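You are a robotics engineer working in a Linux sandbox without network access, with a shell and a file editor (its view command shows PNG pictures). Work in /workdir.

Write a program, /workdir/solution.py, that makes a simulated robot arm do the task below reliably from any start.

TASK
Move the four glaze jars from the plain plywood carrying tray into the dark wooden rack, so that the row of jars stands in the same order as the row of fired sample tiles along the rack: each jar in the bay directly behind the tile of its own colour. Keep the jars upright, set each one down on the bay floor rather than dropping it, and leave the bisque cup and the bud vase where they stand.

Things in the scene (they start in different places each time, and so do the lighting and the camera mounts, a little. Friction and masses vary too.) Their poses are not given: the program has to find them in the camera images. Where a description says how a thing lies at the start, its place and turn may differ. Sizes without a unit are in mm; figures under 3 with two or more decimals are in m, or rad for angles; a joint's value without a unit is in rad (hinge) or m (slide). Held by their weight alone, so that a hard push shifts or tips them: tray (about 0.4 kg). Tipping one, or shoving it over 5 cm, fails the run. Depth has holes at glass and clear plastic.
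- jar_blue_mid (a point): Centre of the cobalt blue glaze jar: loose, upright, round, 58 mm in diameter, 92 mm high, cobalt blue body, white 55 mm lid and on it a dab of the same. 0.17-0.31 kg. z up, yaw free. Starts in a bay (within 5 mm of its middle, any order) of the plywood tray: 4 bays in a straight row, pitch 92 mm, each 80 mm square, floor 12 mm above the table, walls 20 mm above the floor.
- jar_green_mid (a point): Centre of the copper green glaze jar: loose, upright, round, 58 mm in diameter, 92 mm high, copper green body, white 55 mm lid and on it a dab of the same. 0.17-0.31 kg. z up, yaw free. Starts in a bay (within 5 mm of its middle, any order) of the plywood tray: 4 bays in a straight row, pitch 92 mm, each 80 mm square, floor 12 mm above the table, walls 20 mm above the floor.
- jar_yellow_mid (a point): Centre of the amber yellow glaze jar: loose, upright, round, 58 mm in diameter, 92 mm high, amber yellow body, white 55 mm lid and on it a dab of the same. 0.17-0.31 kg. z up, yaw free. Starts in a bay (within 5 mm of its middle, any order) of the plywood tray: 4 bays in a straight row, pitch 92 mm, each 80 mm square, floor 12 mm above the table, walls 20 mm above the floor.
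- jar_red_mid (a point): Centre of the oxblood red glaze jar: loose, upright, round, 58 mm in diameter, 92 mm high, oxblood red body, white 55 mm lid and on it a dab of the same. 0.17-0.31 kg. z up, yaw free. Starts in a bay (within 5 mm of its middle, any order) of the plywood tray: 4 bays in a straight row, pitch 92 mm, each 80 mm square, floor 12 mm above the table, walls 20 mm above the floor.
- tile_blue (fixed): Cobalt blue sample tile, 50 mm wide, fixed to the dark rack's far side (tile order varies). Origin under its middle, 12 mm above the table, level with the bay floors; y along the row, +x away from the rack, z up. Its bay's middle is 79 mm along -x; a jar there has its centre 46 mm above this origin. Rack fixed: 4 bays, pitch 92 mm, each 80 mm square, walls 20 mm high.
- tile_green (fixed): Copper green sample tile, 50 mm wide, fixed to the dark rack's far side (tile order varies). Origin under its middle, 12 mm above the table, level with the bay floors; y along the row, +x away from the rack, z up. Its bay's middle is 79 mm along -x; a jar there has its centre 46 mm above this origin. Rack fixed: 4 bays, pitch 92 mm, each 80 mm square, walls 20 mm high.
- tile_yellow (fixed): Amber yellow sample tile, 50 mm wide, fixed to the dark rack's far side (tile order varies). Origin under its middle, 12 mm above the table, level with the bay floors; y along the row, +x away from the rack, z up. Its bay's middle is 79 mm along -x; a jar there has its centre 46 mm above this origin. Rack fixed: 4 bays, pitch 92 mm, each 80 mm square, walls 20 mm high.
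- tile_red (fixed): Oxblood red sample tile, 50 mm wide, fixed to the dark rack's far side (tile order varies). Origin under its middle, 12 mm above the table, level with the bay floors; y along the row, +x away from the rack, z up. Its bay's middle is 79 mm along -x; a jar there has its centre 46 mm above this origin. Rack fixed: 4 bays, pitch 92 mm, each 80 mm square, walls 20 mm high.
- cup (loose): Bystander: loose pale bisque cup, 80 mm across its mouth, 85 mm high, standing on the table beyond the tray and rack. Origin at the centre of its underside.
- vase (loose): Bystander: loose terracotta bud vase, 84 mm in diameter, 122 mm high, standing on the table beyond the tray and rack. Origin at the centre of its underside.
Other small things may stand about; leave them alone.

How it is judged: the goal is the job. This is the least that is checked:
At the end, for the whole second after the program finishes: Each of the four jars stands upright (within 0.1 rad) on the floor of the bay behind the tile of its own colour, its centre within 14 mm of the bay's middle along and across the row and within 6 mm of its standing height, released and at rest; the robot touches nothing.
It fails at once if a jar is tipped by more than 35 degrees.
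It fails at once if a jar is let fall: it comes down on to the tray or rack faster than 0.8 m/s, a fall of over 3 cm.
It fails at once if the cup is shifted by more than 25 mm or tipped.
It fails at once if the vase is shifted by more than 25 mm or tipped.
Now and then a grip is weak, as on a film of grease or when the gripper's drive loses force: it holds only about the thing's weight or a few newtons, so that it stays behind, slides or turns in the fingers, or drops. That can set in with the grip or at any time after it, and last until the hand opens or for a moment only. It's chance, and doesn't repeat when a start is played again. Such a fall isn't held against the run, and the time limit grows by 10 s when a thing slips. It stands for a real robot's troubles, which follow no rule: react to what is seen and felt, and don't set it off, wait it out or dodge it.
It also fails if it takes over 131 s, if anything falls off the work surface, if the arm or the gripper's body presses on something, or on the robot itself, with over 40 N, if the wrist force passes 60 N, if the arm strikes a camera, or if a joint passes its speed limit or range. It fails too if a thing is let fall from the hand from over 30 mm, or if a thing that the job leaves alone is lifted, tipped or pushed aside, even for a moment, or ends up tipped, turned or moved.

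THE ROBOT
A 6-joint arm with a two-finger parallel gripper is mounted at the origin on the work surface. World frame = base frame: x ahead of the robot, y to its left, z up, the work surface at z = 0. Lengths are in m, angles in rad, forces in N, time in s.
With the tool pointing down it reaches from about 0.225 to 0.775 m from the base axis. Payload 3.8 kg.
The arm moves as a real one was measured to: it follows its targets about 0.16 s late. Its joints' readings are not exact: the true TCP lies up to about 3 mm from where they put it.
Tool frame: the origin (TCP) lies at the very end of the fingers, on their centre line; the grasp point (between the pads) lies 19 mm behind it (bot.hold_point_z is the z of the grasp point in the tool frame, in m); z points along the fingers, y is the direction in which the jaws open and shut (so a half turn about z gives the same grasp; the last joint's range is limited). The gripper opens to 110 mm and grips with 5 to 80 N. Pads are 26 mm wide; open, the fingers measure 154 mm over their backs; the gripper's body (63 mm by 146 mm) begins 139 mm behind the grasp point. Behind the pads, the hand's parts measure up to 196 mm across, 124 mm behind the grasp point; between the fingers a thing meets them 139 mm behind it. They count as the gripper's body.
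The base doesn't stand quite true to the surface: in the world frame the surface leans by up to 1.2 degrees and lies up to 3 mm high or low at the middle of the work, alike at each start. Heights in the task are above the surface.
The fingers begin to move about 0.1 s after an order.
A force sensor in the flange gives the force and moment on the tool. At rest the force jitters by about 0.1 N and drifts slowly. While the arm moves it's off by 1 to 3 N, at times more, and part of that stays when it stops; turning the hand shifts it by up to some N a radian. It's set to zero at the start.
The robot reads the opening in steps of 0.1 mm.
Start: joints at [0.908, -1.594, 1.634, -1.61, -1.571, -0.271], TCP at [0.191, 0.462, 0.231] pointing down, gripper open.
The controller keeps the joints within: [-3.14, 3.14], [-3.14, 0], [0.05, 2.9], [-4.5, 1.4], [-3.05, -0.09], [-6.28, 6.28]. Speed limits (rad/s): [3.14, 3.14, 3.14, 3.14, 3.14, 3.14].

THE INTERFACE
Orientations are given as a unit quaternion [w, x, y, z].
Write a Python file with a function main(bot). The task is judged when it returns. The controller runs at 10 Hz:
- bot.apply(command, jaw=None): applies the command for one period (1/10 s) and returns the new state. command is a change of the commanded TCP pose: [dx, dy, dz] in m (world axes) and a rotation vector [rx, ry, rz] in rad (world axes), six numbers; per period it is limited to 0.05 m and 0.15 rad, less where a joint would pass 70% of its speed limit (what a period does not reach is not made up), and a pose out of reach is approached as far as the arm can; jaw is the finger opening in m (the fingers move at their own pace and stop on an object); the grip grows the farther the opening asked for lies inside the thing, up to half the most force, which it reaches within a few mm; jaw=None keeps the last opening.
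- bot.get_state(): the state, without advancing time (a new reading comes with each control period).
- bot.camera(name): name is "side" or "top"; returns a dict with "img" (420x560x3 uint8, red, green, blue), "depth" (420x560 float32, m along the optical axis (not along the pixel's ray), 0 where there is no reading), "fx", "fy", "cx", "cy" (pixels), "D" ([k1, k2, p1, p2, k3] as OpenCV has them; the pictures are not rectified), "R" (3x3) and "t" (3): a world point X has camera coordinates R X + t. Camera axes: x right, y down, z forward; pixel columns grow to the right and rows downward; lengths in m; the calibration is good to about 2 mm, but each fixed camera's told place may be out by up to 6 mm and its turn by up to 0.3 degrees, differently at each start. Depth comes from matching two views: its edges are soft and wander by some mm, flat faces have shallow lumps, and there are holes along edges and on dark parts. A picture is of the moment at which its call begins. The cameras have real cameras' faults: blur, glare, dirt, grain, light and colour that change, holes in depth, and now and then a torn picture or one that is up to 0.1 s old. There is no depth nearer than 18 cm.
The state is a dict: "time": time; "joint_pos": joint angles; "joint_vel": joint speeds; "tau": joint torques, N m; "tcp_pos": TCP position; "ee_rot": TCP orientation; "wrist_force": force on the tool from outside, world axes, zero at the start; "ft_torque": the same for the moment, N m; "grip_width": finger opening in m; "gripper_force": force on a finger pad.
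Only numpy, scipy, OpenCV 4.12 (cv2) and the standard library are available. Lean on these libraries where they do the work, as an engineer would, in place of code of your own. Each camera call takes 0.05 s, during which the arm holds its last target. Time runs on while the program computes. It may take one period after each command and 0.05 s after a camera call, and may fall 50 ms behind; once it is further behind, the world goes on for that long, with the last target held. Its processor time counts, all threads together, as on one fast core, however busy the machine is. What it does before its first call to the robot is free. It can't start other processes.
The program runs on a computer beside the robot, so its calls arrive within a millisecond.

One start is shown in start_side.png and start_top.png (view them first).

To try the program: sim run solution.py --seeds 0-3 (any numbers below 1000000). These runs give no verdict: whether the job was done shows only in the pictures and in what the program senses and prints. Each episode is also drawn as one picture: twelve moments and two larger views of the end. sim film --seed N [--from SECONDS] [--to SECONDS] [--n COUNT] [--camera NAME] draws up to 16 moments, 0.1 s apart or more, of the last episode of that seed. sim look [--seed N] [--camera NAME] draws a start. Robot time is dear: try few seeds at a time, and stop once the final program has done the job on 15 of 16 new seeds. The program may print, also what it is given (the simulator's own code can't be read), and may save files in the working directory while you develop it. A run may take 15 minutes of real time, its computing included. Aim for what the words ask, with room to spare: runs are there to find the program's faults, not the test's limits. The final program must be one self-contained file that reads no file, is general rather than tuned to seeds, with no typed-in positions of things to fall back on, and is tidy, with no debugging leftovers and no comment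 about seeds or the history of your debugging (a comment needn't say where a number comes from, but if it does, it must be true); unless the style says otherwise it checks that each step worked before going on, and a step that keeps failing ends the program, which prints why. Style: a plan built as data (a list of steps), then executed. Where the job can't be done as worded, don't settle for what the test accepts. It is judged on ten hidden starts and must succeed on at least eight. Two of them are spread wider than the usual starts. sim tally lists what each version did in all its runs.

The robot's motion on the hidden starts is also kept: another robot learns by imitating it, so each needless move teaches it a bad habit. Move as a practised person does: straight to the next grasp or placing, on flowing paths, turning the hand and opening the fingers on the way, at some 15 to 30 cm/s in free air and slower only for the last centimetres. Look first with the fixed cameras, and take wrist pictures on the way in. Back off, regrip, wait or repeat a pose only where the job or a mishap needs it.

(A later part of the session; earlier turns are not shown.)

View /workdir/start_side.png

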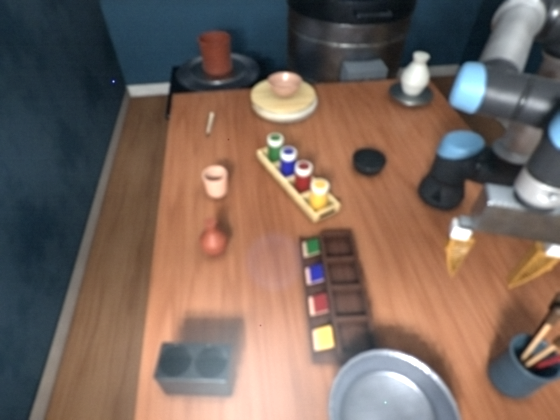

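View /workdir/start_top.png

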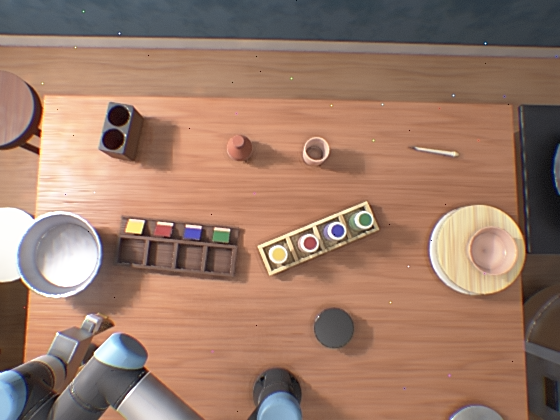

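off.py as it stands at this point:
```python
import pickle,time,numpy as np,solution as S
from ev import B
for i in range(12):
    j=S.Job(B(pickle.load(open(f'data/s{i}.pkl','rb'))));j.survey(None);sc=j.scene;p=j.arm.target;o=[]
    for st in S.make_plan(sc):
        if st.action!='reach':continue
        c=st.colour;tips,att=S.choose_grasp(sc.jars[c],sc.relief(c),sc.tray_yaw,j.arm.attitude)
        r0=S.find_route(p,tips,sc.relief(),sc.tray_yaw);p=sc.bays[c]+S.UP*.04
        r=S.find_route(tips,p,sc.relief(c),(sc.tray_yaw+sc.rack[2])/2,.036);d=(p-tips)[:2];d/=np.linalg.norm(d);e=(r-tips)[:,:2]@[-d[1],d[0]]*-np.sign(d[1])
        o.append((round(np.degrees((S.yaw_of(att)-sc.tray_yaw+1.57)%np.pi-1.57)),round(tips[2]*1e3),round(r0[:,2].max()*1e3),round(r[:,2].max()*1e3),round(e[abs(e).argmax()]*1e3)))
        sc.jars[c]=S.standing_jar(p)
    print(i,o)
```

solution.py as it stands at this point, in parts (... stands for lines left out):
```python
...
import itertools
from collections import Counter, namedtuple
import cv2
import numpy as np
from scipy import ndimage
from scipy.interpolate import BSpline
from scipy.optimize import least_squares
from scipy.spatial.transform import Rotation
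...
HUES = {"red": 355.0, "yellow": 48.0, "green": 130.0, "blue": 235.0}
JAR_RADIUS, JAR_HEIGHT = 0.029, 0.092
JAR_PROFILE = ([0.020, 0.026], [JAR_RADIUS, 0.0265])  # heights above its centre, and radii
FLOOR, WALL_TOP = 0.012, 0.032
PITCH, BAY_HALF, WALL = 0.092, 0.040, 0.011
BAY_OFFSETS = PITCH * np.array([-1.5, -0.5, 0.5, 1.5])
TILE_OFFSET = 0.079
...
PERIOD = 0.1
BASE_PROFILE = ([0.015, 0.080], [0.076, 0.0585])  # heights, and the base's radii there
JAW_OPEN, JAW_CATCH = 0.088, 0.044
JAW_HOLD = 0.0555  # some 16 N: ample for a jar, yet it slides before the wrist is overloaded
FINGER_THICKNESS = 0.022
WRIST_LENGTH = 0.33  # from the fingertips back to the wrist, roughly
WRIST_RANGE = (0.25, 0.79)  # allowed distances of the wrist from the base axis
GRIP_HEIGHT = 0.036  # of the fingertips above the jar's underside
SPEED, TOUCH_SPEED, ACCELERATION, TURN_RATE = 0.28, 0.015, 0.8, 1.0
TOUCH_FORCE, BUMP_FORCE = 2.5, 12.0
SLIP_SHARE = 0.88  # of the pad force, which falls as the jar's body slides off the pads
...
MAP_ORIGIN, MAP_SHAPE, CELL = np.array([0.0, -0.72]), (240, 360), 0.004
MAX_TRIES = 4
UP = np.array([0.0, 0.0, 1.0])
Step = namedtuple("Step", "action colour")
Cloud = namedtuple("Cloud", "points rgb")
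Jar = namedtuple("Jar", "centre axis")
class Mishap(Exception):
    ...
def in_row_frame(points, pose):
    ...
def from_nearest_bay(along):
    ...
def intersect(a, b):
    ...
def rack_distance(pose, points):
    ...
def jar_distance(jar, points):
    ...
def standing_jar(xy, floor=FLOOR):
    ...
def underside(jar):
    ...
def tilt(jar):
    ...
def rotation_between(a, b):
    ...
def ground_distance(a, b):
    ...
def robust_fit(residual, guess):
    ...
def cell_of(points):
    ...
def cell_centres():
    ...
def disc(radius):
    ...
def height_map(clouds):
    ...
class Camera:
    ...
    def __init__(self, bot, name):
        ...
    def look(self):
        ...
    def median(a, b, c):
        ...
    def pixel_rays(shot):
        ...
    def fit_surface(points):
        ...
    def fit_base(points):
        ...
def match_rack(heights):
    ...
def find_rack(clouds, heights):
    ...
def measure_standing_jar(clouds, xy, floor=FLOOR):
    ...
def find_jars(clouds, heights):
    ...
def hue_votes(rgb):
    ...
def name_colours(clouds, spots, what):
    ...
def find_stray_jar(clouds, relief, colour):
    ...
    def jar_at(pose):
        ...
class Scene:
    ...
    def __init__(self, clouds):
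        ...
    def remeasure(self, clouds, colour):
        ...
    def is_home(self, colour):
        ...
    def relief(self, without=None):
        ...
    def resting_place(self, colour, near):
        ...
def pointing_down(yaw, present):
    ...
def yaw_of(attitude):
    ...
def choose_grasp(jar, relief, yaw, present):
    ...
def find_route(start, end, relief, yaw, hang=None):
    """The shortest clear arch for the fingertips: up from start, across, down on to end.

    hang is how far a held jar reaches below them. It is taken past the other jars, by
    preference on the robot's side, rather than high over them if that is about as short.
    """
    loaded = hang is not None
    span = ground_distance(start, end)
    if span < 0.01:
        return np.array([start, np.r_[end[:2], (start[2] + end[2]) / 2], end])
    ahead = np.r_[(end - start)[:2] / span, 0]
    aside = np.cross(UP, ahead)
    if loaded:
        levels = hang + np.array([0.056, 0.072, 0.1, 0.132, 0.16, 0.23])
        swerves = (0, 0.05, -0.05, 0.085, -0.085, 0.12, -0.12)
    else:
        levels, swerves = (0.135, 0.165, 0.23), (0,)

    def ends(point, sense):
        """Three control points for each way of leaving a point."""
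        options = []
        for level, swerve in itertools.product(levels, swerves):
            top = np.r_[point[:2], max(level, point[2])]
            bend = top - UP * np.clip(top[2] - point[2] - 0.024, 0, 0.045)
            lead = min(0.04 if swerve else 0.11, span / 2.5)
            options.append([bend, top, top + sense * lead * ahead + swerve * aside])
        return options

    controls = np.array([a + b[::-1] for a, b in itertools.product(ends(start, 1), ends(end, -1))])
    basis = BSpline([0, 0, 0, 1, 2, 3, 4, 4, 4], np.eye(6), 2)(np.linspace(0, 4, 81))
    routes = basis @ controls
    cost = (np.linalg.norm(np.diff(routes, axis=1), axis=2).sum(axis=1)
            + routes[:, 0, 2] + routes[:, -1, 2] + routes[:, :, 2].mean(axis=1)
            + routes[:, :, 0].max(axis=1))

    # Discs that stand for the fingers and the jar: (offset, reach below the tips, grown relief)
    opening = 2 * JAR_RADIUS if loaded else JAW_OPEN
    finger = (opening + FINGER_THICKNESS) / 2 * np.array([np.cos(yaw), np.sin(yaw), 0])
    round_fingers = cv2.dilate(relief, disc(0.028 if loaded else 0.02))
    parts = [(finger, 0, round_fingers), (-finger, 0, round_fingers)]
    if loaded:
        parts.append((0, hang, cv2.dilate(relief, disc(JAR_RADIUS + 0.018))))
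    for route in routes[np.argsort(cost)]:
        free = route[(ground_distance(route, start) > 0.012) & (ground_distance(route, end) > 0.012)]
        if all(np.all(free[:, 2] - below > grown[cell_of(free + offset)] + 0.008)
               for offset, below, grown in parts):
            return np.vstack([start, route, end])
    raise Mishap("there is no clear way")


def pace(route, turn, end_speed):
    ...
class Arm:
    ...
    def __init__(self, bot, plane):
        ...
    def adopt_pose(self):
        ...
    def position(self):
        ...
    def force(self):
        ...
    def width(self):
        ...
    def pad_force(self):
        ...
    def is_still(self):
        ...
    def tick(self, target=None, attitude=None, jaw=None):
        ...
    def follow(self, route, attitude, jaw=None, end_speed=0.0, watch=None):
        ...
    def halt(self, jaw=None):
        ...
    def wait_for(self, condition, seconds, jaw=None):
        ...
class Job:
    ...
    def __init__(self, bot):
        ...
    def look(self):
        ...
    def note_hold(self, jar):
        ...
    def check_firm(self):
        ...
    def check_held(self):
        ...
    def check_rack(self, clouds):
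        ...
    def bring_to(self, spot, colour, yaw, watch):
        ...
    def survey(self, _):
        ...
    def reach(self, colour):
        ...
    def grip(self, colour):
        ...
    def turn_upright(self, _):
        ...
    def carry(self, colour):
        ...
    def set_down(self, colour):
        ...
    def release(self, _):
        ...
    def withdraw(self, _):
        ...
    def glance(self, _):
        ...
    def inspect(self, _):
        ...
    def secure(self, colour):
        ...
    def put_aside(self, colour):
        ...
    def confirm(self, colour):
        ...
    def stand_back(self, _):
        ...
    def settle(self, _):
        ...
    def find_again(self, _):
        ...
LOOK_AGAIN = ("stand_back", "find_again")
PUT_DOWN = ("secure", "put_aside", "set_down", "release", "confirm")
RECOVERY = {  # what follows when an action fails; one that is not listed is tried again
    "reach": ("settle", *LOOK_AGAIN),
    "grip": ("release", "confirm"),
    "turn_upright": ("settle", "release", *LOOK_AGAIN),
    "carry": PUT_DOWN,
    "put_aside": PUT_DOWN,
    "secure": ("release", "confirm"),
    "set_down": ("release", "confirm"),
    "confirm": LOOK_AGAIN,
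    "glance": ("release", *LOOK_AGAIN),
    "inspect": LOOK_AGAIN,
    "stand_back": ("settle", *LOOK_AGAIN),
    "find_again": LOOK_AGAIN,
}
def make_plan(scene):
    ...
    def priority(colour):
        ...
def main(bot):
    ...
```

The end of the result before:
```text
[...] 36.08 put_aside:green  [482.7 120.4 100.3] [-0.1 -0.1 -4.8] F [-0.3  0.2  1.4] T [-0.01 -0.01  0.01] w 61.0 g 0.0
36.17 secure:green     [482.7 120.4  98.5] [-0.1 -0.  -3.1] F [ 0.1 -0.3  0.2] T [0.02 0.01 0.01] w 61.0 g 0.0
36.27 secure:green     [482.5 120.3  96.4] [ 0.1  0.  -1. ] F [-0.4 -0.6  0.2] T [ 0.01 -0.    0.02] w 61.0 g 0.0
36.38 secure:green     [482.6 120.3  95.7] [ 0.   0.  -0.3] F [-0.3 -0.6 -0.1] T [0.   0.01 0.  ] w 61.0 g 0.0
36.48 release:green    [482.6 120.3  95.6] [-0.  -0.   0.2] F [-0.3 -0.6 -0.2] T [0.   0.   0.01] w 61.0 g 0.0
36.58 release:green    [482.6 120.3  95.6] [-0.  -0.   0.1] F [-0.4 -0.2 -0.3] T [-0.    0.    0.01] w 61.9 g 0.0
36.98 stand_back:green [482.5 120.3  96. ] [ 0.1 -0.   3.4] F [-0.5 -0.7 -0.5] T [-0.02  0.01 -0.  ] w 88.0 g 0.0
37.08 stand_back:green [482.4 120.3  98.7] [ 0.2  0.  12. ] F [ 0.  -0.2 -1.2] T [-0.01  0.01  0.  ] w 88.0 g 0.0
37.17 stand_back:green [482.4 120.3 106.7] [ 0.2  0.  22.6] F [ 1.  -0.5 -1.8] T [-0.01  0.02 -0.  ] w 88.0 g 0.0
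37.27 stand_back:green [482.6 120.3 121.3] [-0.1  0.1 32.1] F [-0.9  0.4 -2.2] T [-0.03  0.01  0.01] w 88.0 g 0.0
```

```bash
cd /workdir; sed -i 's/np.array(\[0.056, 0.072, 0.1,/np.array([0.062, 0.078, 0.1,/' solution.py; python3 off.py; cat solution.py; awk 'length>102' solution.py
```

```bash
cd /workdir; sed -n '300,480p' solution.py
```

```text
0 [(0, 48, 234, 98, 0), (0, 48, 135, 98, 0), (0, 48, 135, 98, -106), (0, 48, 135, 114, -98)]
1 [(0, 48, 235, 98, 0), (0, 48, 135, 98, -106), (0, 48, 135, 98, -106), (0, 48, 135, 98, -106)]
2 [(0, 48, 236, 98, 0), (0, 48, 135, 98, -50), (0, 48, 135, 98, -73), (0, 48, 135, 98, -73)]
3 [(0, 48, 234, 98, 0), (0, 48, 135, 98, 0), (0, 48, 135, 98, 0), (0, 48, 135, 98, 0)]
4 [(0, 48, 238, 98, 0), (0, 48, 135, 98, 0), (0, 48, 135, 98, -98), (0, 48, 135, 98, -90)]
5 [(0, 48, 237, 98, 0), (0, 48, 135, 98, 0), (0, 48, 135, 114, -98), (0, 48, 135, 98, 0)]
6 [(0, 48, 238, 98, 0), (0, 48, 135, 98, 0), (0, 48, 135, 98, -90), (0, 48, 135, 98, -90)]
7 [(0, 48, 237, 98, 0), (0, 48, 135, 98, 0), (0, 48, 135, 98, -98), (0, 48, 135, 98, -106)]
8 [(0, 48, 236, 98, 0), (0, 48, 135, 98, 0), (0, 48, 135, 98, -98), (0, 48, 135, 98, 0)]
9 [(0, 48, 240, 98, 0), (0, 48, 135, 98, -98), (0, 48, 135, 98, 0), (0, 48, 135, 98, 0)]
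10 [(0, 48, 237, 98, 0), (0, 48, 135, 98, 64), (0, 48, 135, 98, 64), (0, 48, 135, 98, 90)]
11 [(0, 48, 233, 98, 0), (0, 48, 135, 98, 0), (0, 48, 135, 98, 0), (0, 48, 135, 98, -73)]
"""Move four glaze jars from the tray into the rack, each behind the tile of its colour.

Shapes are found in the depth pictures, colours in both colour pictures. The job is
laid out as a list of steps; each step checks its outcome, and after a mishap the
scene is looked at again and the rest of the list is made anew.

Positions are (x, y, height above the work surface) in m unless they say otherwise.
"""
import itertools
from collections import Counter, namedtuple

import cv2
import numpy as np
from scipy import ndimage
from scipy.interpolate import BSpline
from scipy.optimize import least_squares
from scipy.spatial.transform import Rotation

# The things
HUES = {"red": 355.0, "yellow": 48.0, "green": 130.0, "blue": 235.0}
JAR_RADIUS, JAR_HEIGHT = 0.029, 0.092
JAR_PROFILE = ([0.020, 0.026], [JAR_RADIUS, 0.0265])  # heights above its centre, and radii
FLOOR, WALL_TOP = 0.012, 0.032
PITCH, BAY_HALF, WALL = 0.092, 0.040, 0.011
BAY_OFFSETS = PITCH * np.array([-1.5, -0.5, 0.5, 1.5])
TILE_OFFSET = 0.079

# The robot
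PERIOD = 0.1
BASE_PROFILE = ([0.015, 0.080], [0.076, 0.0585])  # heights, and the base's radii there
JAW_OPEN, JAW_CATCH = 0.088, 0.044
JAW_HOLD = 0.0555  # some 16 N: ample for a jar, yet it slides before the wrist is overloaded
FINGER_THICKNESS = 0.022
WRIST_LENGTH = 0.33  # from the fingertips back to the wrist, roughly
WRIST_RANGE = (0.25, 0.79)  # allowed distances of the wrist from the base axis
GRIP_HEIGHT = 0.036  # of the fingertips above the jar's underside
SPEED, TOUCH_SPEED, ACCELERATION, TURN_RATE = 0.28, 0.015, 0.8, 1.0
TOUCH_FORCE, BUMP_FORCE = 2.5, 12.0
SLIP_SHARE = 0.88  # of the pad force, which falls as the jar's body slides off the pads

# The height map
MAP_ORIGIN, MAP_SHAPE, CELL = np.array([0.0, -0.72]), (240, 360), 0.004

MAX_TRIES = 4
UP = np.array([0.0, 0.0, 1.0])

Step = namedtuple("Step", "action colour")
Cloud = namedtuple("Cloud", "points rgb")
Jar = namedtuple("Jar", "centre axis")


class Mishap(Exception):
    """A step did not work; it may work after a fresh look."""


# ---------------------------------------------------------------- geometry

def in_row_frame(points, pose):
    """Coordinates across and along a row of bays at pose (x, y, yaw)."""
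    c, s = np.cos(pose[2]), np.sin(pose[2])
    dx, dy = points[..., 0] - pose[0], points[..., 1] - pose[1]
    return c * dx + s * dy, c * dy - s * dx


def from_nearest_bay(along):
    return np.abs(np.abs(np.abs(along) - PITCH) - PITCH / 2)


def intersect(a, b):
    """Signed distance to the common part of two solids that meet at a right angle."""
    return np.hypot(np.maximum(a, 0), np.maximum(b, 0)) + np.minimum(np.maximum(a, b), 0)


def rack_distance(pose, points):
    across, along = in_row_frame(points, pose)
    height = points[:, 2]
    outline = intersect(np.abs(across) - BAY_HALF - WALL,
                        np.abs(along) - BAY_OFFSETS[-1] - BAY_HALF - WALL)
    bay = intersect(np.abs(across) - BAY_HALF, from_nearest_bay(along) - BAY_HALF)
    walls = intersect(np.maximum(outline, -bay), height - WALL_TOP)
    return np.minimum.reduce([walls, intersect(outline, height - FLOOR), height])


def jar_distance(jar, points):
    offset = points - jar.centre
    axial = offset @ jar.axis
    radial = np.linalg.norm(offset - np.outer(axial, jar.axis), axis=1)
    return intersect(radial - np.interp(axial, *JAR_PROFILE), np.abs(axial) - JAR_HEIGHT / 2)


def standing_jar(xy, floor=FLOOR):
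    return Jar(np.array([xy[0], xy[1], floor + JAR_HEIGHT / 2]), UP)


def underside(jar):
    return jar.centre - jar.axis * JAR_HEIGHT / 2


def tilt(jar):
    return np.arccos(np.clip(jar.axis[2], -1, 1))


def rotation_between(a, b):
    return Rotation.align_vectors([b], [a])[0]


def ground_distance(a, b):
    return np.linalg.norm(a[..., :2] - b[..., :2], axis=-1)


def robust_fit(residual, guess):
    return least_squares(residual, guess, loss="soft_l1", f_scale=0.002, ftol=1e-5, max_nfev=30)


def cell_of(points):
    cells = np.round((points[..., :2] - MAP_ORIGIN) / CELL).astype(int)
    cells = np.clip(cells, 0, np.array(MAP_SHAPE) - 1)
    return cells[..., 0], cells[..., 1]


def cell_centres():
    return MAP_ORIGIN + CELL * np.moveaxis(np.indices(MAP_SHAPE), 0, -1)


def disc(radius):
    size = 2 * round(radius / CELL) + 1
    return cv2.getStructuringElement(cv2.MORPH_ELLIPSE, (size, size))


def height_map(clouds):
    """Highest point in each cell. The side camera fills gaps in the view from the top."""
    heights = np.full(MAP_SHAPE, -np.inf)
    gap = np.full(MAP_SHAPE, np.inf)
    for points, _ in clouds.values():
        points = points[(points[:, 2] < 0.2) & (gap[cell_of(points)] > 2)]
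        np.maximum.at(heights, cell_of(points), points[:, 2])
        gap, nearest = ndimage.distance_transform_edt(np.isinf(heights), return_indices=True)
    return np.maximum(heights[tuple(nearest)], 0).astype(np.float32)


# ---------------------------------------------------------------- perception

class Camera:
    """A fixed camera. Its first look registers it to the surface and the robot's base."""

    def __init__(self, bot, name):
        self.bot, self.name = bot, name
        self.rays = self.plane = self.shift = None

    def look(self):
        shots = [self.bot.camera(self.name) for _ in range(3)]
        shot = shots[0]
        if self.rays is None:
            self.rays = self.pixel_rays(shot)
        depth = self.median(*(s["depth"] for s in shots)).ravel()
        rgb = self.median(*(s["img"] for s in shots)).reshape(-1, 3)
        points = (self.rays * depth[:, None] - shot["t"]) @ np.asarray(shot["R"])
        keep = ((depth > 0) & (np.abs(points[:, 0] - 0.38) < 0.5) & (np.abs(points[:, 1]) < 0.7)
                & (points[:, 2] > -0.04) & (points[:, 2] < 0.33))
        points, rgb = points[keep], rgb[keep]
        if self.plane is None:
            self.plane = self.fit_surface(points[::7])
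        points[:, 2] -= points[:, :2] @ self.plane[:2] + self.plane[2]
        if self.shift is None:
            self.shift = self.fit_base(points)
        points[:, :2] -= self.shift
        return Cloud(points, rgb)

    @staticmethod
    def median(a, b, c):
        return np.maximum(np.minimum(a, b), np.minimum(np.maximum(a, b), c))

    @staticmethod
    def pixel_rays(shot):
        matrix = np.array([[shot["fx"], 0, shot["cx"]], [0, shot["fy"], shot["cy"]], [0, 0, 1]])
        rows, columns = np.indices(shot["depth"].shape, dtype=float)
        pixels = np.dstack([columns, rows]).reshape(-1, 1, 2)
        rays = cv2.undistortPoints(pixels, matrix, np.asarray(shot["D"], float)).reshape(-1, 2)
        return np.c_[rays, np.ones(len(rays))]

    @staticmethod
    def fit_surface(points):
        """(a, b, c) of the surface z = a x + b y + c."""
        design = np.c_[points[:, :2], np.ones(len(points))]
        plane = np.zeros(3)
        for band in (0.03, 0.012, 0.006, 0.004):
            near = np.abs(points[:, 2] - design @ plane) < band
            plane = np.linalg.lstsq(design[near], points[near, 2], rcond=None)[0]
        return plane

    @staticmethod
    def fit_base(points):
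        """Where the camera sees the base's axis, which truly is at the origin."""
        origin = np.zeros(2)
        base = points[(ground_distance(points, origin) < 0.09)
                      & (points[:, 2] > 0.04) & (points[:, 2] < 0.12)]
        if len(base) < 80:
            return origin
        radii = np.interp(base[:, 2], *BASE_PROFILE)
        axis = robust_fit(lambda xy: ground_distance(base, xy) - radii, origin).x
        return axis if np.linalg.norm(axis) < 0.016 else origin


def match_rack(heights):
    """Rough pose of the rack: the best match of its relief, tiles on the far side."""
    half = 56
    grid = CELL * (np.moveaxis(np.indices((2 * half + 1,) * 2), 0, -1) - half)
    relief = np.minimum(heights, 0.06)
    matches = []
    for yaw in np.radians(np.arange(-70, 71, 5)):
        across, along = in_row_frame(grid, (0, 0, yaw))
        inside, beside = np.abs(along) < 0.19, from_nearest_bay(along)
        model = np.zeros(across.shape, np.float32)
        model[inside & (across > 0) & (across < 0.11)] = FLOOR
        model[inside & (np.abs(across) < BAY_HALF + WALL)] = WALL_TOP
        model[(np.abs(across) < BAY_HALF) & (beside < BAY_HALF)] = FLOOR
        model[(np.abs(across - TILE_OFFSET) < 0.022) & (beside < 0.025)] = 0.029
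        mask = ((np.abs(across - 0.03) < 0.095) & (np.abs(along) < 0.2)).astype(np.float32)
        misfit = cv2.matchTemplate(relief, cv2.GaussianBlur(model, (0, 0), 1), cv2.TM_SQDIFF,
                                   mask=mask)
        least, _, (column, row), _ = cv2.minMaxLoc(misfit)
        x, y = MAP_ORIGIN + CELL * (np.array([row, column]) + half)
        matches.append((least / mask.sum(), x, y, yaw))
    misfit, *pose = min(matches)
    if misfit > 0.010 ** 2:
        raise Mishap("the rack is not to be seen")
    return np.array(pose)


def find_rack(clouds, heights):
    pose = match_rack(heights)
    points = clouds["top"].points
    for _ in range(2):
        across, along = in_row_frame(points, pose)
        near = points[(across > -0.07) & (across < 0.046) & (np.abs(along) < 0.2)
                      & (points[:, 2] < 0.04)]
        pose = robust_fit(lambda p: rack_distance(p, near), pose).x
    return pose


def measure_standing_jar(clouds, xy, floor=FLOOR):
    """The upright jar near xy, from the first camera that sees its lid; else None."""
    for points, _ in clouds.values():
        points = points[np.abs(points[:, 2] - floor - 0.073) < 0.04]
        centre = np.array(xy[:2])
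        for _ in range(2):
            near = points[ground_distance(points, centre) < 0.04]
            if len(near) < 40:
                break
            centre = robust_fit(lambda c: jar_distance(standing_jar(c, floor), near), centre).x
        else:
            lid = near[ground_distance(near, centre) < 0.02, 2]
            if len(lid) >= 15 and np.percentile(np.abs(lid - floor - JAR_HEIGHT), 70) < 0.006:
                return standing_jar(centre, floor)
    return None


def find_jars(clouds, heights):
    """The four jars in the order of their row, and the yaw across that row."""
    lids = (np.abs(heights - FLOOR - JAR_HEIGHT) < 0.014).astype(np.uint8)
    lids = cv2.morphologyEx(lids, cv2.MORPH_OPEN, disc(0.012))
    _, _, stats, centroids = cv2.connectedComponentsWithStats(lids)
    shares = stats[:, cv2.CC_STAT_AREA] * CELL ** 2 / (np.pi * JAR_RADIUS ** 2)
    spots = MAP_ORIGIN + CELL * centroids[(shares > 0.4) & (shares < 1.4), ::-1]
    found = filter(None, (measure_standing_jar(clouds, xy) for xy in spots))
    for row in itertools.combinations(sorted(found, key=lambda jar: jar.centre[1]), 4):
        spread = np.array([jar.centre[:2] for jar in row])
        spread -= spread.mean(axis=0)
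        along = BAY_OFFSETS @ spread
        along /= np.linalg.norm(along)
        if np.abs(spread - np.outer(BAY_OFFSETS, along)).max() < 0.018:
            return row, np.arctan2(-along[0], along[1])
    raise Mishap("no row of four jars is to be seen")


def hue_votes(rgb):
    """How strongly each pixel speaks for each glaze; a washed-out one says little."""
    if len(rgb) == 0:
        return np.zeros((1, len(HUES)))
    hue, saturation, value = cv2.cvtColor(rgb[None].astype(np.float32) / 255,
                                          cv2.COLOR_RGB2HSV)[0].T
    apart = (hue[:, None] - list(HUES.values()) + 180) % 360 - 180
    weight = saturation * np.minimum(value / 0.2, 1)
    return weight[:, None] * np.exp(-(apart / 32) ** 2)


def name_colours(clouds, spots, what):
    """The glaze at each of four spots, each glaze being there once."""
    votes = np.array([sum(hue_votes(rgb[np.linalg.norm(points - spot, axis=1) < 0.014]).mean(axis=0)
                          for points, rgb in clouds.values()) for spot in spots])
    ranked = sorted((votes[range(4), order].sum(), order)
                    for order in itertools.permutations(range(4)))
    if ranked[-1][0] - ranked[-2][0] < 0.06:
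        raise Mishap(f"the colours of the {what} cannot be told apart")
    return [list(HUES)[i] for i in ranked[-1][1]]


def find_stray_jar(clouds, relief, colour):
    """A jar in any attitude: the lump of its colour that rises above the known relief."""
    points, rgb = (np.vstack(part) for part in zip(*clouds.values()))
    new = ((points[:, 2] > cv2.dilate(relief, disc(0.008))[cell_of(points)] + 0.012)
           & (points[:, 2] < 0.15) & (np.linalg.norm(points[:, :2], axis=1) > 0.22))
    points, votes = points[new], hue_votes(rgb[new])[:, list(HUES).index(colour)]
    lumps = np.zeros(MAP_SHAPE, np.uint8)
    lumps[cell_of(points)] = 1
    lumps = cv2.morphologyEx(lumps, cv2.MORPH_CLOSE, disc(0.004))
    lumps = cv2.morphologyEx(lumps, cv2.MORPH_OPEN, disc(0.016))
    count, labels = cv2.connectedComponents(cv2.dilate(lumps, disc(0.008)))
    if count < 2:
        raise Mishap(f"the {colour} jar is not to be seen")
    labels = labels[cell_of(points)]
    lump = labels == 1 + np.argmax(np.bincount(labels, votes)[1:])
    points, votes = points[lump], votes[lump]

    def jar_at(pose):
        return Jar(pose[:3], Rotation.from_rotvec(np.r_[pose[3:], 0]).apply(UP))

    middle = points.mean(axis=0) - 0.02 * UP
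    leans = [(0.05, 0.05)] + [(lean * np.cos(way), lean * np.sin(way))
                              for lean in (0.7, 1.5) for way in np.arange(4) * np.pi / 2 + lean]
    fit = min((robust_fit(lambda p: jar_distance(jar_at(p), points), np.r_[middle, lean])
               for lean in leans), key=lambda result: result.cost)
    if np.median(np.abs(fit.fun)) > 0.004:
        raise Mishap(f"the {colour} jar's shape cannot be made out")
    jar = jar_at(fit.x)
    if abs(jar.axis[2]) < 0.5:  # lying: the lid is at the paler end
        flipped = np.cov(points @ jar.axis, votes)[0, 1] > 0
    else:
        flipped = jar.axis[2] < 0
< truncated lines 342-471 >
            options.append([bend, top, top + sense * lead * ahead + swerve * aside])
        return options

    controls = np.array([a + b[::-1] for a, b in itertools.product(ends(start, 1), ends(end, -1))])
    basis = BSpline([0, 0, 0, 1, 2, 3, 4, 4, 4], np.eye(6), 2)(np.linspace(0, 4, 81))
    routes = basis @ controls
    cost = (np.linalg.norm(np.diff(routes, axis=1), axis=2).sum(axis=1)
            + routes[:, 0, 2] + routes[:, -1, 2] + routes[:, :, 2].mean(axis=1)
            + routes[:, :, 0].max(axis=1))

    # Discs that stand for the fingers and the jar: (offset, reach below the tips, grown relief)
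    opening = 2 * JAR_RADIUS if loaded else JAW_OPEN
    finger = (opening + FINGER_THICKNESS) / 2 * np.array([np.cos(yaw), np.sin(yaw), 0])
    round_fingers = cv2.dilate(relief, disc(0.028 if loaded else 0.02))
    parts = [(finger, 0, round_fingers), (-finger, 0, round_fingers)]
    if loaded:
        parts.append((0, hang, cv2.dilate(relief, disc(JAR_RADIUS + 0.018))))
    for route in routes[np.argsort(cost)]:
        free = route[(ground_distance(route, start) > 0.012) & (ground_distance(route, end) > 0.012)]
        if all(np.all(free[:, 2] - below > grown[cell_of(free + offset)] + 0.008)
               for offset, below, grown in parts):
            return np.vstack([start, route, end])
    raise Mishap("there is no clear way")


def pace(route, turn, end_speed):
    """A route as one point for each period, with the share of the turn made by then."""
    length = np.r_[0, np.cumsum(np.linalg.norm(np.diff(route, axis=0), axis=1))]
    s, ds = np.linspace(0, max(length[-1], 1e-4), 300, retstep=True)
    points = np.column_stack([np.interp(s, length, axis) for axis in route.T])
    tangent = ndimage.gaussian_filter1d(np.gradient(points, ds, axis=0), min(0.005 / ds, 20),
                                        axis=0, mode="nearest")
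    curvature = np.linalg.norm(np.gradient(tangent, ds, axis=0), axis=1)
    share = np.cumsum(np.linalg.norm(tangent[:, :2], axis=1) + 0.02)
    share = (1 - np.cos(np.pi * share / share[-1])) / 2
    limit = np.minimum.reduce([np.full(len(s), SPEED),
                               np.sqrt(ACCELERATION / (curvature + 1e-6)),
                               TURN_RATE / (turn * np.gradient(share, ds) + 1e-6),
                               0.035 + 3.5 * (s[-1] - s)])
    limit[0], limit[-1] = 0, end_speed
    speed = np.sqrt((limit ** 2 + 2 * ACCELERATION * np.abs(s[:, None] - s)).min(axis=1))
    times = np.r_[0, np.cumsum(2 * ds / (speed[1:] + speed[:-1]))]
    ticks = np.linspace(0, times[-1], int(np.ceil(times[-1] / PERIOD)) + 1)[1:]
    return zip(np.column_stack([np.interp(ticks, times, axis) for axis in points.T]),
               np.interp(ticks, times, share))


class Arm:
    """Keeps the commanded pose, and turns heights above the surface into world z."""

    def __init__(self, bot, plane):
        self.bot, self.plane = bot, plane
        self.state = bot.get_state()
        self.adopt_pose()

    def adopt_pose(self):
        """Take the measured pose as the commanded one; the arm has to be at rest."""
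        self.target = self.position
        self.attitude = Rotation.from_quat(np.roll(self.state["ee_rot"], -1))

    @property
    def position(self):
        tcp = np.asarray(self.state["tcp_pos"])
        return tcp - UP * (tcp[:2] @ self.plane[:2] + self.plane[2])

    @property
    def force(self):
        return np.asarray(self.state["wrist_force"])

    @property
    def width(self):
        return self.state["grip_width"]

    @property
    def pad_force(self):
        return self.state["gripper_force"]

    def is_still(self):
        return np.abs(self.state["joint_vel"]).max() < 0.02

    def tick(self, target=None, attitude=None, jaw=None):
        target = self.target if target is None else target
        attitude = self.attitude if attitude is None else attitude
        move = target - self.target
        move[2] += move[:2] @ self.plane[:2]
        turn = (attitude * self.attitude.inv()).as_rotvec()
        self.state = self.bot.apply(np.r_[move, turn], jaw=jaw)
        self.target, self.attitude = target, attitude

    def follow(self, route, attitude, jaw=None, end_speed=0.0, watch=None):
        """Run along a route, turning on the way; stop if the hand meets something."""
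        first, usual = self.attitude, self.force
        turn = (attitude * first.inv()).as_rotvec()
        for point, share in pace(route, np.linalg.norm(turn), end_speed):
            self.tick(point, Rotation.from_rotvec(share * turn) * first, jaw)
            if np.linalg.norm(self.force - usual) > BUMP_FORCE:
                self.halt()
                raise Mishap("the hand met something on its way")
            usual = 0.8 * usual + 0.2 * self.force
            if watch:
                watch()
        if np.linalg.norm(self.position - self.target) > 0.02:
            raise Mishap("the arm did not get there")

    def halt(self, jaw=None):
        """Take back the part of the commanded motion that the arm has not made yet."""
        back = self.position - self.target
        self.tick(self.target + back * min(1, 0.03 / (np.linalg.norm(back) + 1e-9)), jaw=jaw)

    def wait_for(self, condition, seconds, jaw=None):
        for _ in range(round(seconds / PERIOD)):
            self.tick(jaw=jaw)
            if condition():
                return True
        return False


# ---------------------------------------------------------------- the job

class Job:
    """The actions that steps name. Each raises Mishap unless it has worked."""

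    def __init__(self, bot):
        self.bot = bot
        self.cameras = [Camera(bot, "top"), Camera(bot, "side")]
        self.arm = self.scene = None
        self.held = None  # the jar in the hand, in the tool frame
        self.firm = None  # the pad force with which it was gripped
        self.spot = None  # where it is about to be set down
        self.seen_home = set()

    def look(self):
        return {camera.name: camera.look() for camera in self.cameras}

    def note_hold(self, jar):
        to_tool = self.arm.attitude.inv()
        self.held = Jar(to_tool.apply(jar.centre - self.arm.target), to_tool.apply(jar.axis))

    def check_firm(self):
        self.firm = max(self.firm, self.arm.pad_force)
        if self.arm.pad_force < SLIP_SHARE * self.firm:
            raise Mishap("the jar is slipping")

    def check_held(self):
        if self.arm.pad_force < 0.4 or self.arm.width < JAW_CATCH + 0.001:
            raise Mishap("the jar has left the hand")

    def check_rack(self, clouds):
        """Each jar put in the rack must be seen standing there, unless the arm hides it."""
        scene, points = self.scene, clouds["top"].points
        for colour in list(filter(scene.is_home, HUES)):
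            in_bay = points[ground_distance(points, scene.bays[colour]) < 0.012, 2]
            if scene.remeasure(clouds, colour) and scene.is_home(colour):
                self.seen_home.add(colour)
            elif np.sum(in_bay < 0.13) > 40:
                self.seen_home.discard(colour)
                raise Mishap(f"the {colour} jar is not standing in its bay")

    def bring_to(self, spot, colour, yaw, watch):
        """Bring the held jar to just above a spot, still sinking slowly."""
        arm, self.spot = self.arm, spot
        turn = (yaw - yaw_of(arm.attitude) + np.pi / 2) % np.pi - np.pi / 2
        attitude = Rotation.from_rotvec(turn * UP) * arm.attitude
        foot = attitude.apply(underside(self.held))
        route = find_route(arm.target, spot - foot + 0.004 * UP, self.scene.relief(without=colour),
                           yaw - turn / 2, hang=-foot[2])
        arm.follow(route, attitude, end_speed=TOUCH_SPEED, watch=watch)

    def survey(self, _):
        self.scene = Scene(self.look())
        self.arm = Arm(self.bot, np.mean([camera.plane for camera in self.cameras], axis=0))

    def reach(self, colour):
        arm, scene = self.arm, self.scene
        jar = scene.jars[colour]
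        tips, attitude = choose_grasp(jar, scene.relief(without=colour), scene.tray_yaw, arm.attitude)
        lead_in = np.zeros(3)
        if tilt(jar) > 0:
            lead_in = 0.09 * (jar.axis if tilt(jar) < np.pi / 4 else UP)
        arm.follow(find_route(arm.target, tips + lead_in, scene.relief(), yaw_of(attitude)),
                   attitude, JAW_OPEN)
        if lead_in.any():
            arm.follow(np.array([arm.target, tips]), attitude)
        arm.tick(jaw=0.070)

    def grip(self, colour):
        arm = self.arm
        for opening in (0.061, 0.057, JAW_HOLD):
            arm.tick(jaw=opening)
        if not arm.wait_for(lambda: arm.pad_force > 7 and arm.width < JAW_HOLD + 0.002, 0.6):
            raise Mishap("the fingers have no firm hold")
        self.firm = arm.pad_force
        self.note_hold(self.scene.jars[colour])

    def turn_upright(self, _):
        arm = self.arm
        upright = rotation_between(arm.attitude.apply(self.held.axis), UP) * arm.attitude
        for height, attitude in ((0.16, arm.attitude), (0.18, upright)):
            arm.follow(np.array([arm.target, np.r_[arm.target[:2], height]]), attitude,
                       watch=self.check_held)

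    def carry(self, colour):
        self.bring_to(self.scene.bays[colour], colour, self.scene.rack[2], self.check_firm)

    def set_down(self, colour):
        arm = self.arm
        self.scene.jars[colour] = standing_jar(self.spot, self.spot[2])
        hanging, lowest = arm.force[2], self.spot[2] + GRIP_HEIGHT - 0.01
        while arm.force[2] - hanging < TOUCH_FORCE:
            if arm.target[2] < lowest:
                raise Mishap("no floor was felt under the jar")
            arm.tick(arm.target - UP * TOUCH_SPEED * PERIOD)

    def release(self, _):
        arm = self.arm
        arm.halt(jaw=2 * JAR_RADIUS + 0.004)
        if not arm.wait_for(lambda: arm.width > 2 * JAR_RADIUS + 0.001, 1.5, JAW_OPEN):
            raise Mishap("the fingers did not open")

    def withdraw(self, _):
        arm = self.arm
        if arm.target[2] < 0.14:
            arm.follow(np.array([arm.target, np.r_[arm.target[:2], 0.15]]), arm.attitude)

    def glance(self, _):
        self.check_rack({"top": self.cameras[0].look()})

    def inspect(self, _):
        self.check_rack(self.look())
        if self.seen_home != set(HUES):
            raise Mishap("not every jar has been seen in its bay")

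    def secure(self, colour):
        """Stop, tighten the fingers, and see where the jar now sits in them."""
        arm, bay = self.arm, self.scene.bays[colour]
        if ground_distance(arm.target, bay) < 0.02:
            self.scene.jars[colour] = standing_jar(bay)  # where to look first if it has gone
        arm.tick(jaw=JAW_CATCH)
        arm.wait_for(arm.is_still, 0.3)
        self.check_held()
        clouds = self.look()
        points, tips = clouds["side"].points, arm.target
        lid = points[(ground_distance(points, tips) < 0.018)
                     & (np.abs(points[:, 2] - tips[2] - 0.04) < 0.045), 2]
        # A jar whose lid is out of sight is taken to hang as low as it can.
        floor = (np.percentile(lid, 60) if len(lid) >= 10 else tips[2] + 0.01) - JAR_HEIGHT
        self.note_hold(measure_standing_jar(clouds, tips, floor) or standing_jar(tips, floor))
        arm.tick(jaw=min(JAW_HOLD, arm.width + 0.0003))

    def put_aside(self, colour):
        spot = self.scene.resting_place(colour, self.arm.target)
        self.bring_to(spot, colour, yaw_of(self.arm.attitude), self.check_held)

    def confirm(self, colour):
        if not self.scene.remeasure(self.look(), colour):
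            raise Mishap("the jar is not seen standing where it was expected")

    def stand_back(self, _):
        """Lift the hand and swing it out of the cameras' way."""
        arm = self.arm
        bearing = np.arctan2(arm.target[1], arm.target[0])
        bearing = np.clip(bearing + np.copysign(0.6, bearing), -1.15, 1.15)
        raised = np.r_[arm.target[:2], max(arm.target[2], 0.15)]
        aside = np.array([0.4 * np.cos(bearing), 0.4 * np.sin(bearing), 0.24])
        arch = BSpline([0, 0, 0, 1, 1, 1], [raised, np.r_[raised[:2], aside[2]], aside], 2)
        arm.follow(np.vstack([arm.target, arch(np.linspace(0, 1, 40))]),
                   pointing_down(self.scene.tray_yaw, arm.attitude))

    def settle(self, _):
        if not self.arm.wait_for(self.arm.is_still, 1.5):
            raise Mishap("the arm does not come to rest")
        self.arm.adopt_pose()

    def find_again(self, _):
        clouds, scene = self.look(), self.scene
        for colour in [c for c in HUES if not scene.remeasure(clouds, c)]:
            scene.jars[colour] = find_stray_jar(clouds, scene.relief(without=colour), colour)


LOOK_AGAIN = ("stand_back", "find_again")
PUT_DOWN = ("secure", "put_aside", "set_down", "release", "confirm")
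RECOVERY = {  # what follows when an action fails; one that is not listed is tried again
    "reach": ("settle", *LOOK_AGAIN),
    "grip": ("release", "confirm"),
    "turn_upright": ("settle", "release", *LOOK_AGAIN),
    "carry": PUT_DOWN,
    "put_aside": PUT_DOWN,
    "secure": ("release", "confirm"),
    "set_down": ("release", "confirm"),
    "confirm": LOOK_AGAIN,
    "glance": ("release", *LOOK_AGAIN),
    "inspect": LOOK_AGAIN,
    "stand_back": ("settle", *LOOK_AGAIN),
    "find_again": LOOK_AGAIN,
}


def make_plan(scene):
    """The steps left to do: any stray jar first, then along the tray from the rack's end."""
    def priority(colour):
        centre = scene.jars[colour].centre
        in_tray = ground_distance(np.array(scene.tray_spots), centre).min() < 0.02
        return in_tray, ground_distance(centre, scene.rack)

    plan = []
    for colour in sorted(itertools.filterfalse(scene.is_home, HUES), key=priority):
        glance = ["glance"] if plan else []
        righting = ["turn_upright"] if tilt(scene.jars[colour]) > 0 else []
        actions = ["reach", *glance, "grip", *righting, "carry", "set_down", "release"]
        plan += [Step(action, colour) for action in actions]
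    return plan + [Step("withdraw", None), Step("inspect", None)]


def main(bot):
    job, failures = Job(bot), Counter()
    plan = [Step("survey", None)]
    while True:
        step, *plan = plan or make_plan(job.scene)
        try:
            getattr(job, step.action)(step.colour)
        except Mishap as mishap:
            name = " ".join(filter(None, step))
            failures[step] += 1
            if failures[step] == MAX_TRIES:
                print(f"Stopped: '{name}' failed {MAX_TRIES} times: {mishap}.")
                return
            print(f"'{name}' failed: {mishap}.")
            plan = [Step(action, step.colour) for action in RECOVERY.get(step.action, [step.action])]
        else:
            if step.action == "inspect":
                print("Done: each jar is seen standing in the bay behind its tile.")
                return
```

```text
    points, rgb = (np.vstack(part) for part in zip(*clouds.values()))
    new = ((points[:, 2] > cv2.dilate(relief, disc(0.008))[cell_of(points)] + 0.012)
           & (points[:, 2] < 0.15) & (np.linalg.norm(points[:, :2], axis=1) > 0.22))
    points, votes = points[new], hue_votes(rgb[new])[:, list(HUES).index(colour)]
    lumps = np.zeros(MAP_SHAPE, np.uint8)
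    lumps[cell_of(points)] = 1
    lumps = cv2.morphologyEx(lumps, cv2.MORPH_CLOSE, disc(0.004))
    lumps = cv2.morphologyEx(lumps, cv2.MORPH_OPEN, disc(0.016))
    count, labels = cv2.connectedComponents(cv2.dilate(lumps, disc(0.008)))
    if count < 2:
        raise Mishap(f"the {colour} jar is not to be seen")
    labels = labels[cell_of(points)]
    lump = labels == 1 + np.argmax(np.bincount(labels, votes)[1:])
    points, votes = points[lump], votes[lump]

    def jar_at(pose):
        return Jar(pose[:3], Rotation.from_rotvec(np.r_[pose[3:], 0]).apply(UP))

    middle = points.mean(axis=0) - 0.02 * UP
    leans = [(0.05, 0.05)] + [(lean * np.cos(way), lean * np.sin(way))
                              for lean in (0.7, 1.5) for way in np.arange(4) * np.pi / 2 + lean]
    fit = min((robust_fit(lambda p: jar_distance(jar_at(p), points), np.r_[middle, lean])
               for lean in leans), key=lambda result: result.cost)
    if np.median(np.abs(fit.fun)) > 0.004:
        raise Mishap(f"the {colour} jar's shape cannot be made out")
    jar = jar_at(fit.x)
    if abs(jar.axis[2]) < 0.5:  # lying: the lid is at the paler end
        flipped = np.cov(points @ jar.axis, votes)[0, 1] > 0
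    else:
        flipped = jar.axis[2] < 0
    jar = Jar(jar.centre, -jar.axis if flipped else jar.axis)
    return Jar(jar.centre, UP) if tilt(jar) < 0.12 else jar


class Scene:
    """The jars, the bays they belong in, and the relief of everything else."""

    def __init__(self, clouds):
        heights = height_map(clouds)
        self.rack = find_rack(clouds, heights)
        jars, self.tray_yaw = find_jars(clouds, heights)
        dabs = [jar.centre + UP * JAR_HEIGHT / 2 for jar in jars]
        self.jars = dict(zip(name_colours(clouds, dabs, "jars"), jars))

        across = np.array([np.cos(self.rack[2]), np.sin(self.rack[2]), 0])
        bays = np.r_[self.rack[:2], FLOOR] + np.outer(BAY_OFFSETS, np.cross(UP, across))
        tiles = bays + TILE_OFFSET * across + 0.018 * UP
        self.bays = dict(zip(name_colours(clouds, tiles, "tiles"), bays))

        self.tray_spots = [underside(jar) for jar in jars]
        self.ground = heights
        for jar in jars:
            covered = ground_distance(cell_centres(), jar.centre) < JAR_RADIUS + 0.03
            self.ground[covered] = np.minimum(self.ground[covered], WALL_TOP)

    def remeasure(self, clouds, colour):
        """Whether a jar is seen standing where it is thought to; if so, note its place."""
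        spot = underside(self.jars[colour])
        jar = measure_standing_jar(clouds, spot, spot[2])
        if jar is None or ground_distance(jar.centre, spot) > 0.018:
            return False
        self.jars[colour] = jar
        return True

    def is_home(self, colour):
        jar, bay = self.jars[colour], self.bays[colour]
        return (ground_distance(jar.centre, bay) < 0.018 and tilt(jar) < 0.1
                and abs(underside(jar)[2] - FLOOR) < 0.008)

    def relief(self, without=None):
        heights, cells = self.ground.copy(), cell_centres()
        for colour, jar in self.jars.items():
            if colour != without:
                sine, cosine = np.sin(tilt(jar)), abs(jar.axis[2])
                covered = ground_distance(cells, jar.centre) < JAR_RADIUS + 0.025 * sine
                heights[covered] = jar.centre[2] + cosine * JAR_HEIGHT / 2 + sine * JAR_RADIUS
        return heights

    def resting_place(self, colour, near):
        """The nearest empty tray bay or clear bit of table, or the jar's own bay if close."""
        relief, cells = self.relief(without=colour), cell_centres()
        clear = ((cv2.dilate(relief, disc(0.048)) < 0.009) & (cv2.dilate(relief, disc(0.1)) < 0.06)
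                 & (np.abs(np.linalg.norm(cells, axis=2) - 0.5) < 0.18))
        spots = np.vstack([self.bays[colour], np.c_[cells[clear], np.zeros(clear.sum())],
                           *(spot for spot in self.tray_spots if relief[cell_of(spot)] < 0.05)])
        detours = ground_distance(spots, near)
        detours[0] -= 0.1
        return spots[np.argmin(detours)]


# ---------------------------------------------------------------- motion

def pointing_down(yaw, present):
    """The attitude nearest to the present one whose jaws shut along yaw."""
    options = [Rotation.from_euler("xz", [np.pi, yaw + side]) for side in (np.pi / 2, -np.pi / 2)]
    return min(options, key=lambda attitude: (attitude * present.inv()).magnitude())


def yaw_of(attitude):
    jaws = attitude.apply([0, 1, 0])
    return np.arctan2(jaws[1], jaws[0])


def choose_grasp(jar, relief, yaw, present):
    """Fingertip position and attitude with room for the open hand, jaws near yaw if possible."""
    grasps = []
    if tilt(jar) < np.pi / 4:
        for turn in np.radians([0, 20, -20, 40, -40, 60, -60, 80, -80]):
            grasps.append((underside(jar) + GRIP_HEIGHT * jar.axis,
                           rotation_between(UP, jar.axis) * pointing_down(yaw + turn, present)))
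        grasps += [(tips + 0.012 * jar.axis, attitude) for tips, attitude in grasps]
    else:  # taken aslant, so that the hand slants the other way once the jar is upright
        hinge = np.cross(UP, jar.axis) / np.sin(tilt(jar))
        level = pointing_down(np.arctan2(hinge[1], hinge[0]), present)
        for depth, slant in itertools.product((0.010, 0.002), np.radians([45, 52])):
            attitude = Rotation.from_rotvec(slant * hinge) * level
            grasps.append((jar.centre + 0.003 * jar.axis + attitude.apply(depth * UP), attitude))
    gap = JAW_OPEN / 2
    fingers = itertools.product((-0.013, 0, 0.013), (-gap - 0.012, -gap, gap, gap + 0.012), (0, 0.03))
    backs = itertools.product((-0.015, 0.015), (-gap - FINGER_THICKNESS, gap + FINGER_THICKNESS),
                              (0.04, 0.07, 0.1))
    body = itertools.product((-0.032, 0.032), np.linspace(-0.098, 0.098, 9), (0.15, 0.18))
    outline = -np.array([*fingers, *backs, *body])
    relief = cv2.dilate(relief, disc(CELL))
    for tips, attitude in grasps:
        hand = tips + attitude.apply(outline)
        wrist = attitude.apply(-WRIST_LENGTH * UP)
        wrists = tips + np.array([wrist, rotation_between(jar.axis, UP).apply(wrist)])
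        radii = np.linalg.norm(wrists[:, :2], axis=1)  # at the grasp, and with the jar upright
        if (np.all(hand[:, 2] > relief[cell_of(hand)] + 0.003)
                and WRIST_RANGE[0] < radii.min() and radii.max() < WRIST_RANGE[1]):
            return tips, attitude
    raise Mishap("there is no room for the hand and wrist at the jar")


def find_route(start, end, relief, yaw, hang=None):
    """The shortest clear arch for the fingertips: up from start, across, down on to end.

    hang is how far a held jar reaches below them. It is taken past the other jars, by
    preference on the robot's side, rather than high over them if that is about as short.
    """
    loaded = hang is not None
    span = ground_distance(start, end)
    if span < 0.01:
        return np.array([start, np.r_[end[:2], (start[2] + end[2]) / 2], end])
    ahead = np.r_[(end - start)[:2] / span, 0]
    aside = np.cross(UP, ahead)
    if loaded:
        levels = hang + np.array([0.062, 0.078, 0.1, 0.132, 0.16, 0.23])
        swerves = (0, 0.05, -0.05, 0.085, -0.085, 0.12, -0.12)
    else:
        levels, swerves = (0.135, 0.165, 0.23), (0,)

    def ends(point, sense):
        """Three control points for each way of leaving a point."""
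        options = []
        for level, swerve in itertools.product(levels, swerves):
            top = np.r_[point[:2], max(level, point[2])]
            bend = top - UP * np.clip(top[2] - point[2] - 0.024, 0, 0.045)
            lead = min(0.04 if swerve else 0.11, span / 2.5)
            options.append([bend, top, top + sense * lead * ahead + swerve * aside])
        return options

    controls = np.array([a + b[::-1] for a, b in itertools.product(ends(start, 1), ends(end, -1))])
    basis = BSpline([0, 0, 0, 1, 2, 3, 4, 4, 4], np.eye(6), 2)(np.linspace(0, 4, 81))
    routes = basis @ controls
    cost = (np.linalg.norm(np.diff(routes, axis=1), axis=2).sum(axis=1)
            + routes[:, 0, 2] + routes[:, -1, 2] + routes[:, :, 2].mean(axis=1)
            + routes[:, :, 0].max(axis=1))

    # Discs that stand for the fingers and the jar: (offset, reach below the tips, grown relief)
    opening = 2 * JAR_RADIUS if loaded else JAW_OPEN
    finger = (opening + FINGER_THICKNESS) / 2 * np.array([np.cos(yaw), np.sin(yaw), 0])
    round_fingers = cv2.dilate(relief, disc(0.028 if loaded else 0.02))
    parts = [(finger, 0, round_fingers), (-finger, 0, round_fingers)]
    if loaded:
        parts.append((0, hang, cv2.dilate(relief, disc(JAR_RADIUS + 0.018))))
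    for route in routes[np.argsort(cost)]:
        free = route[(ground_distance(route, start) > 0.012) & (ground_distance(route, end) > 0.012)]
        if all(np.all(free[:, 2] - below > grown[cell_of(free + offset)] + 0.008)
               for offset, below, grown in parts):
```

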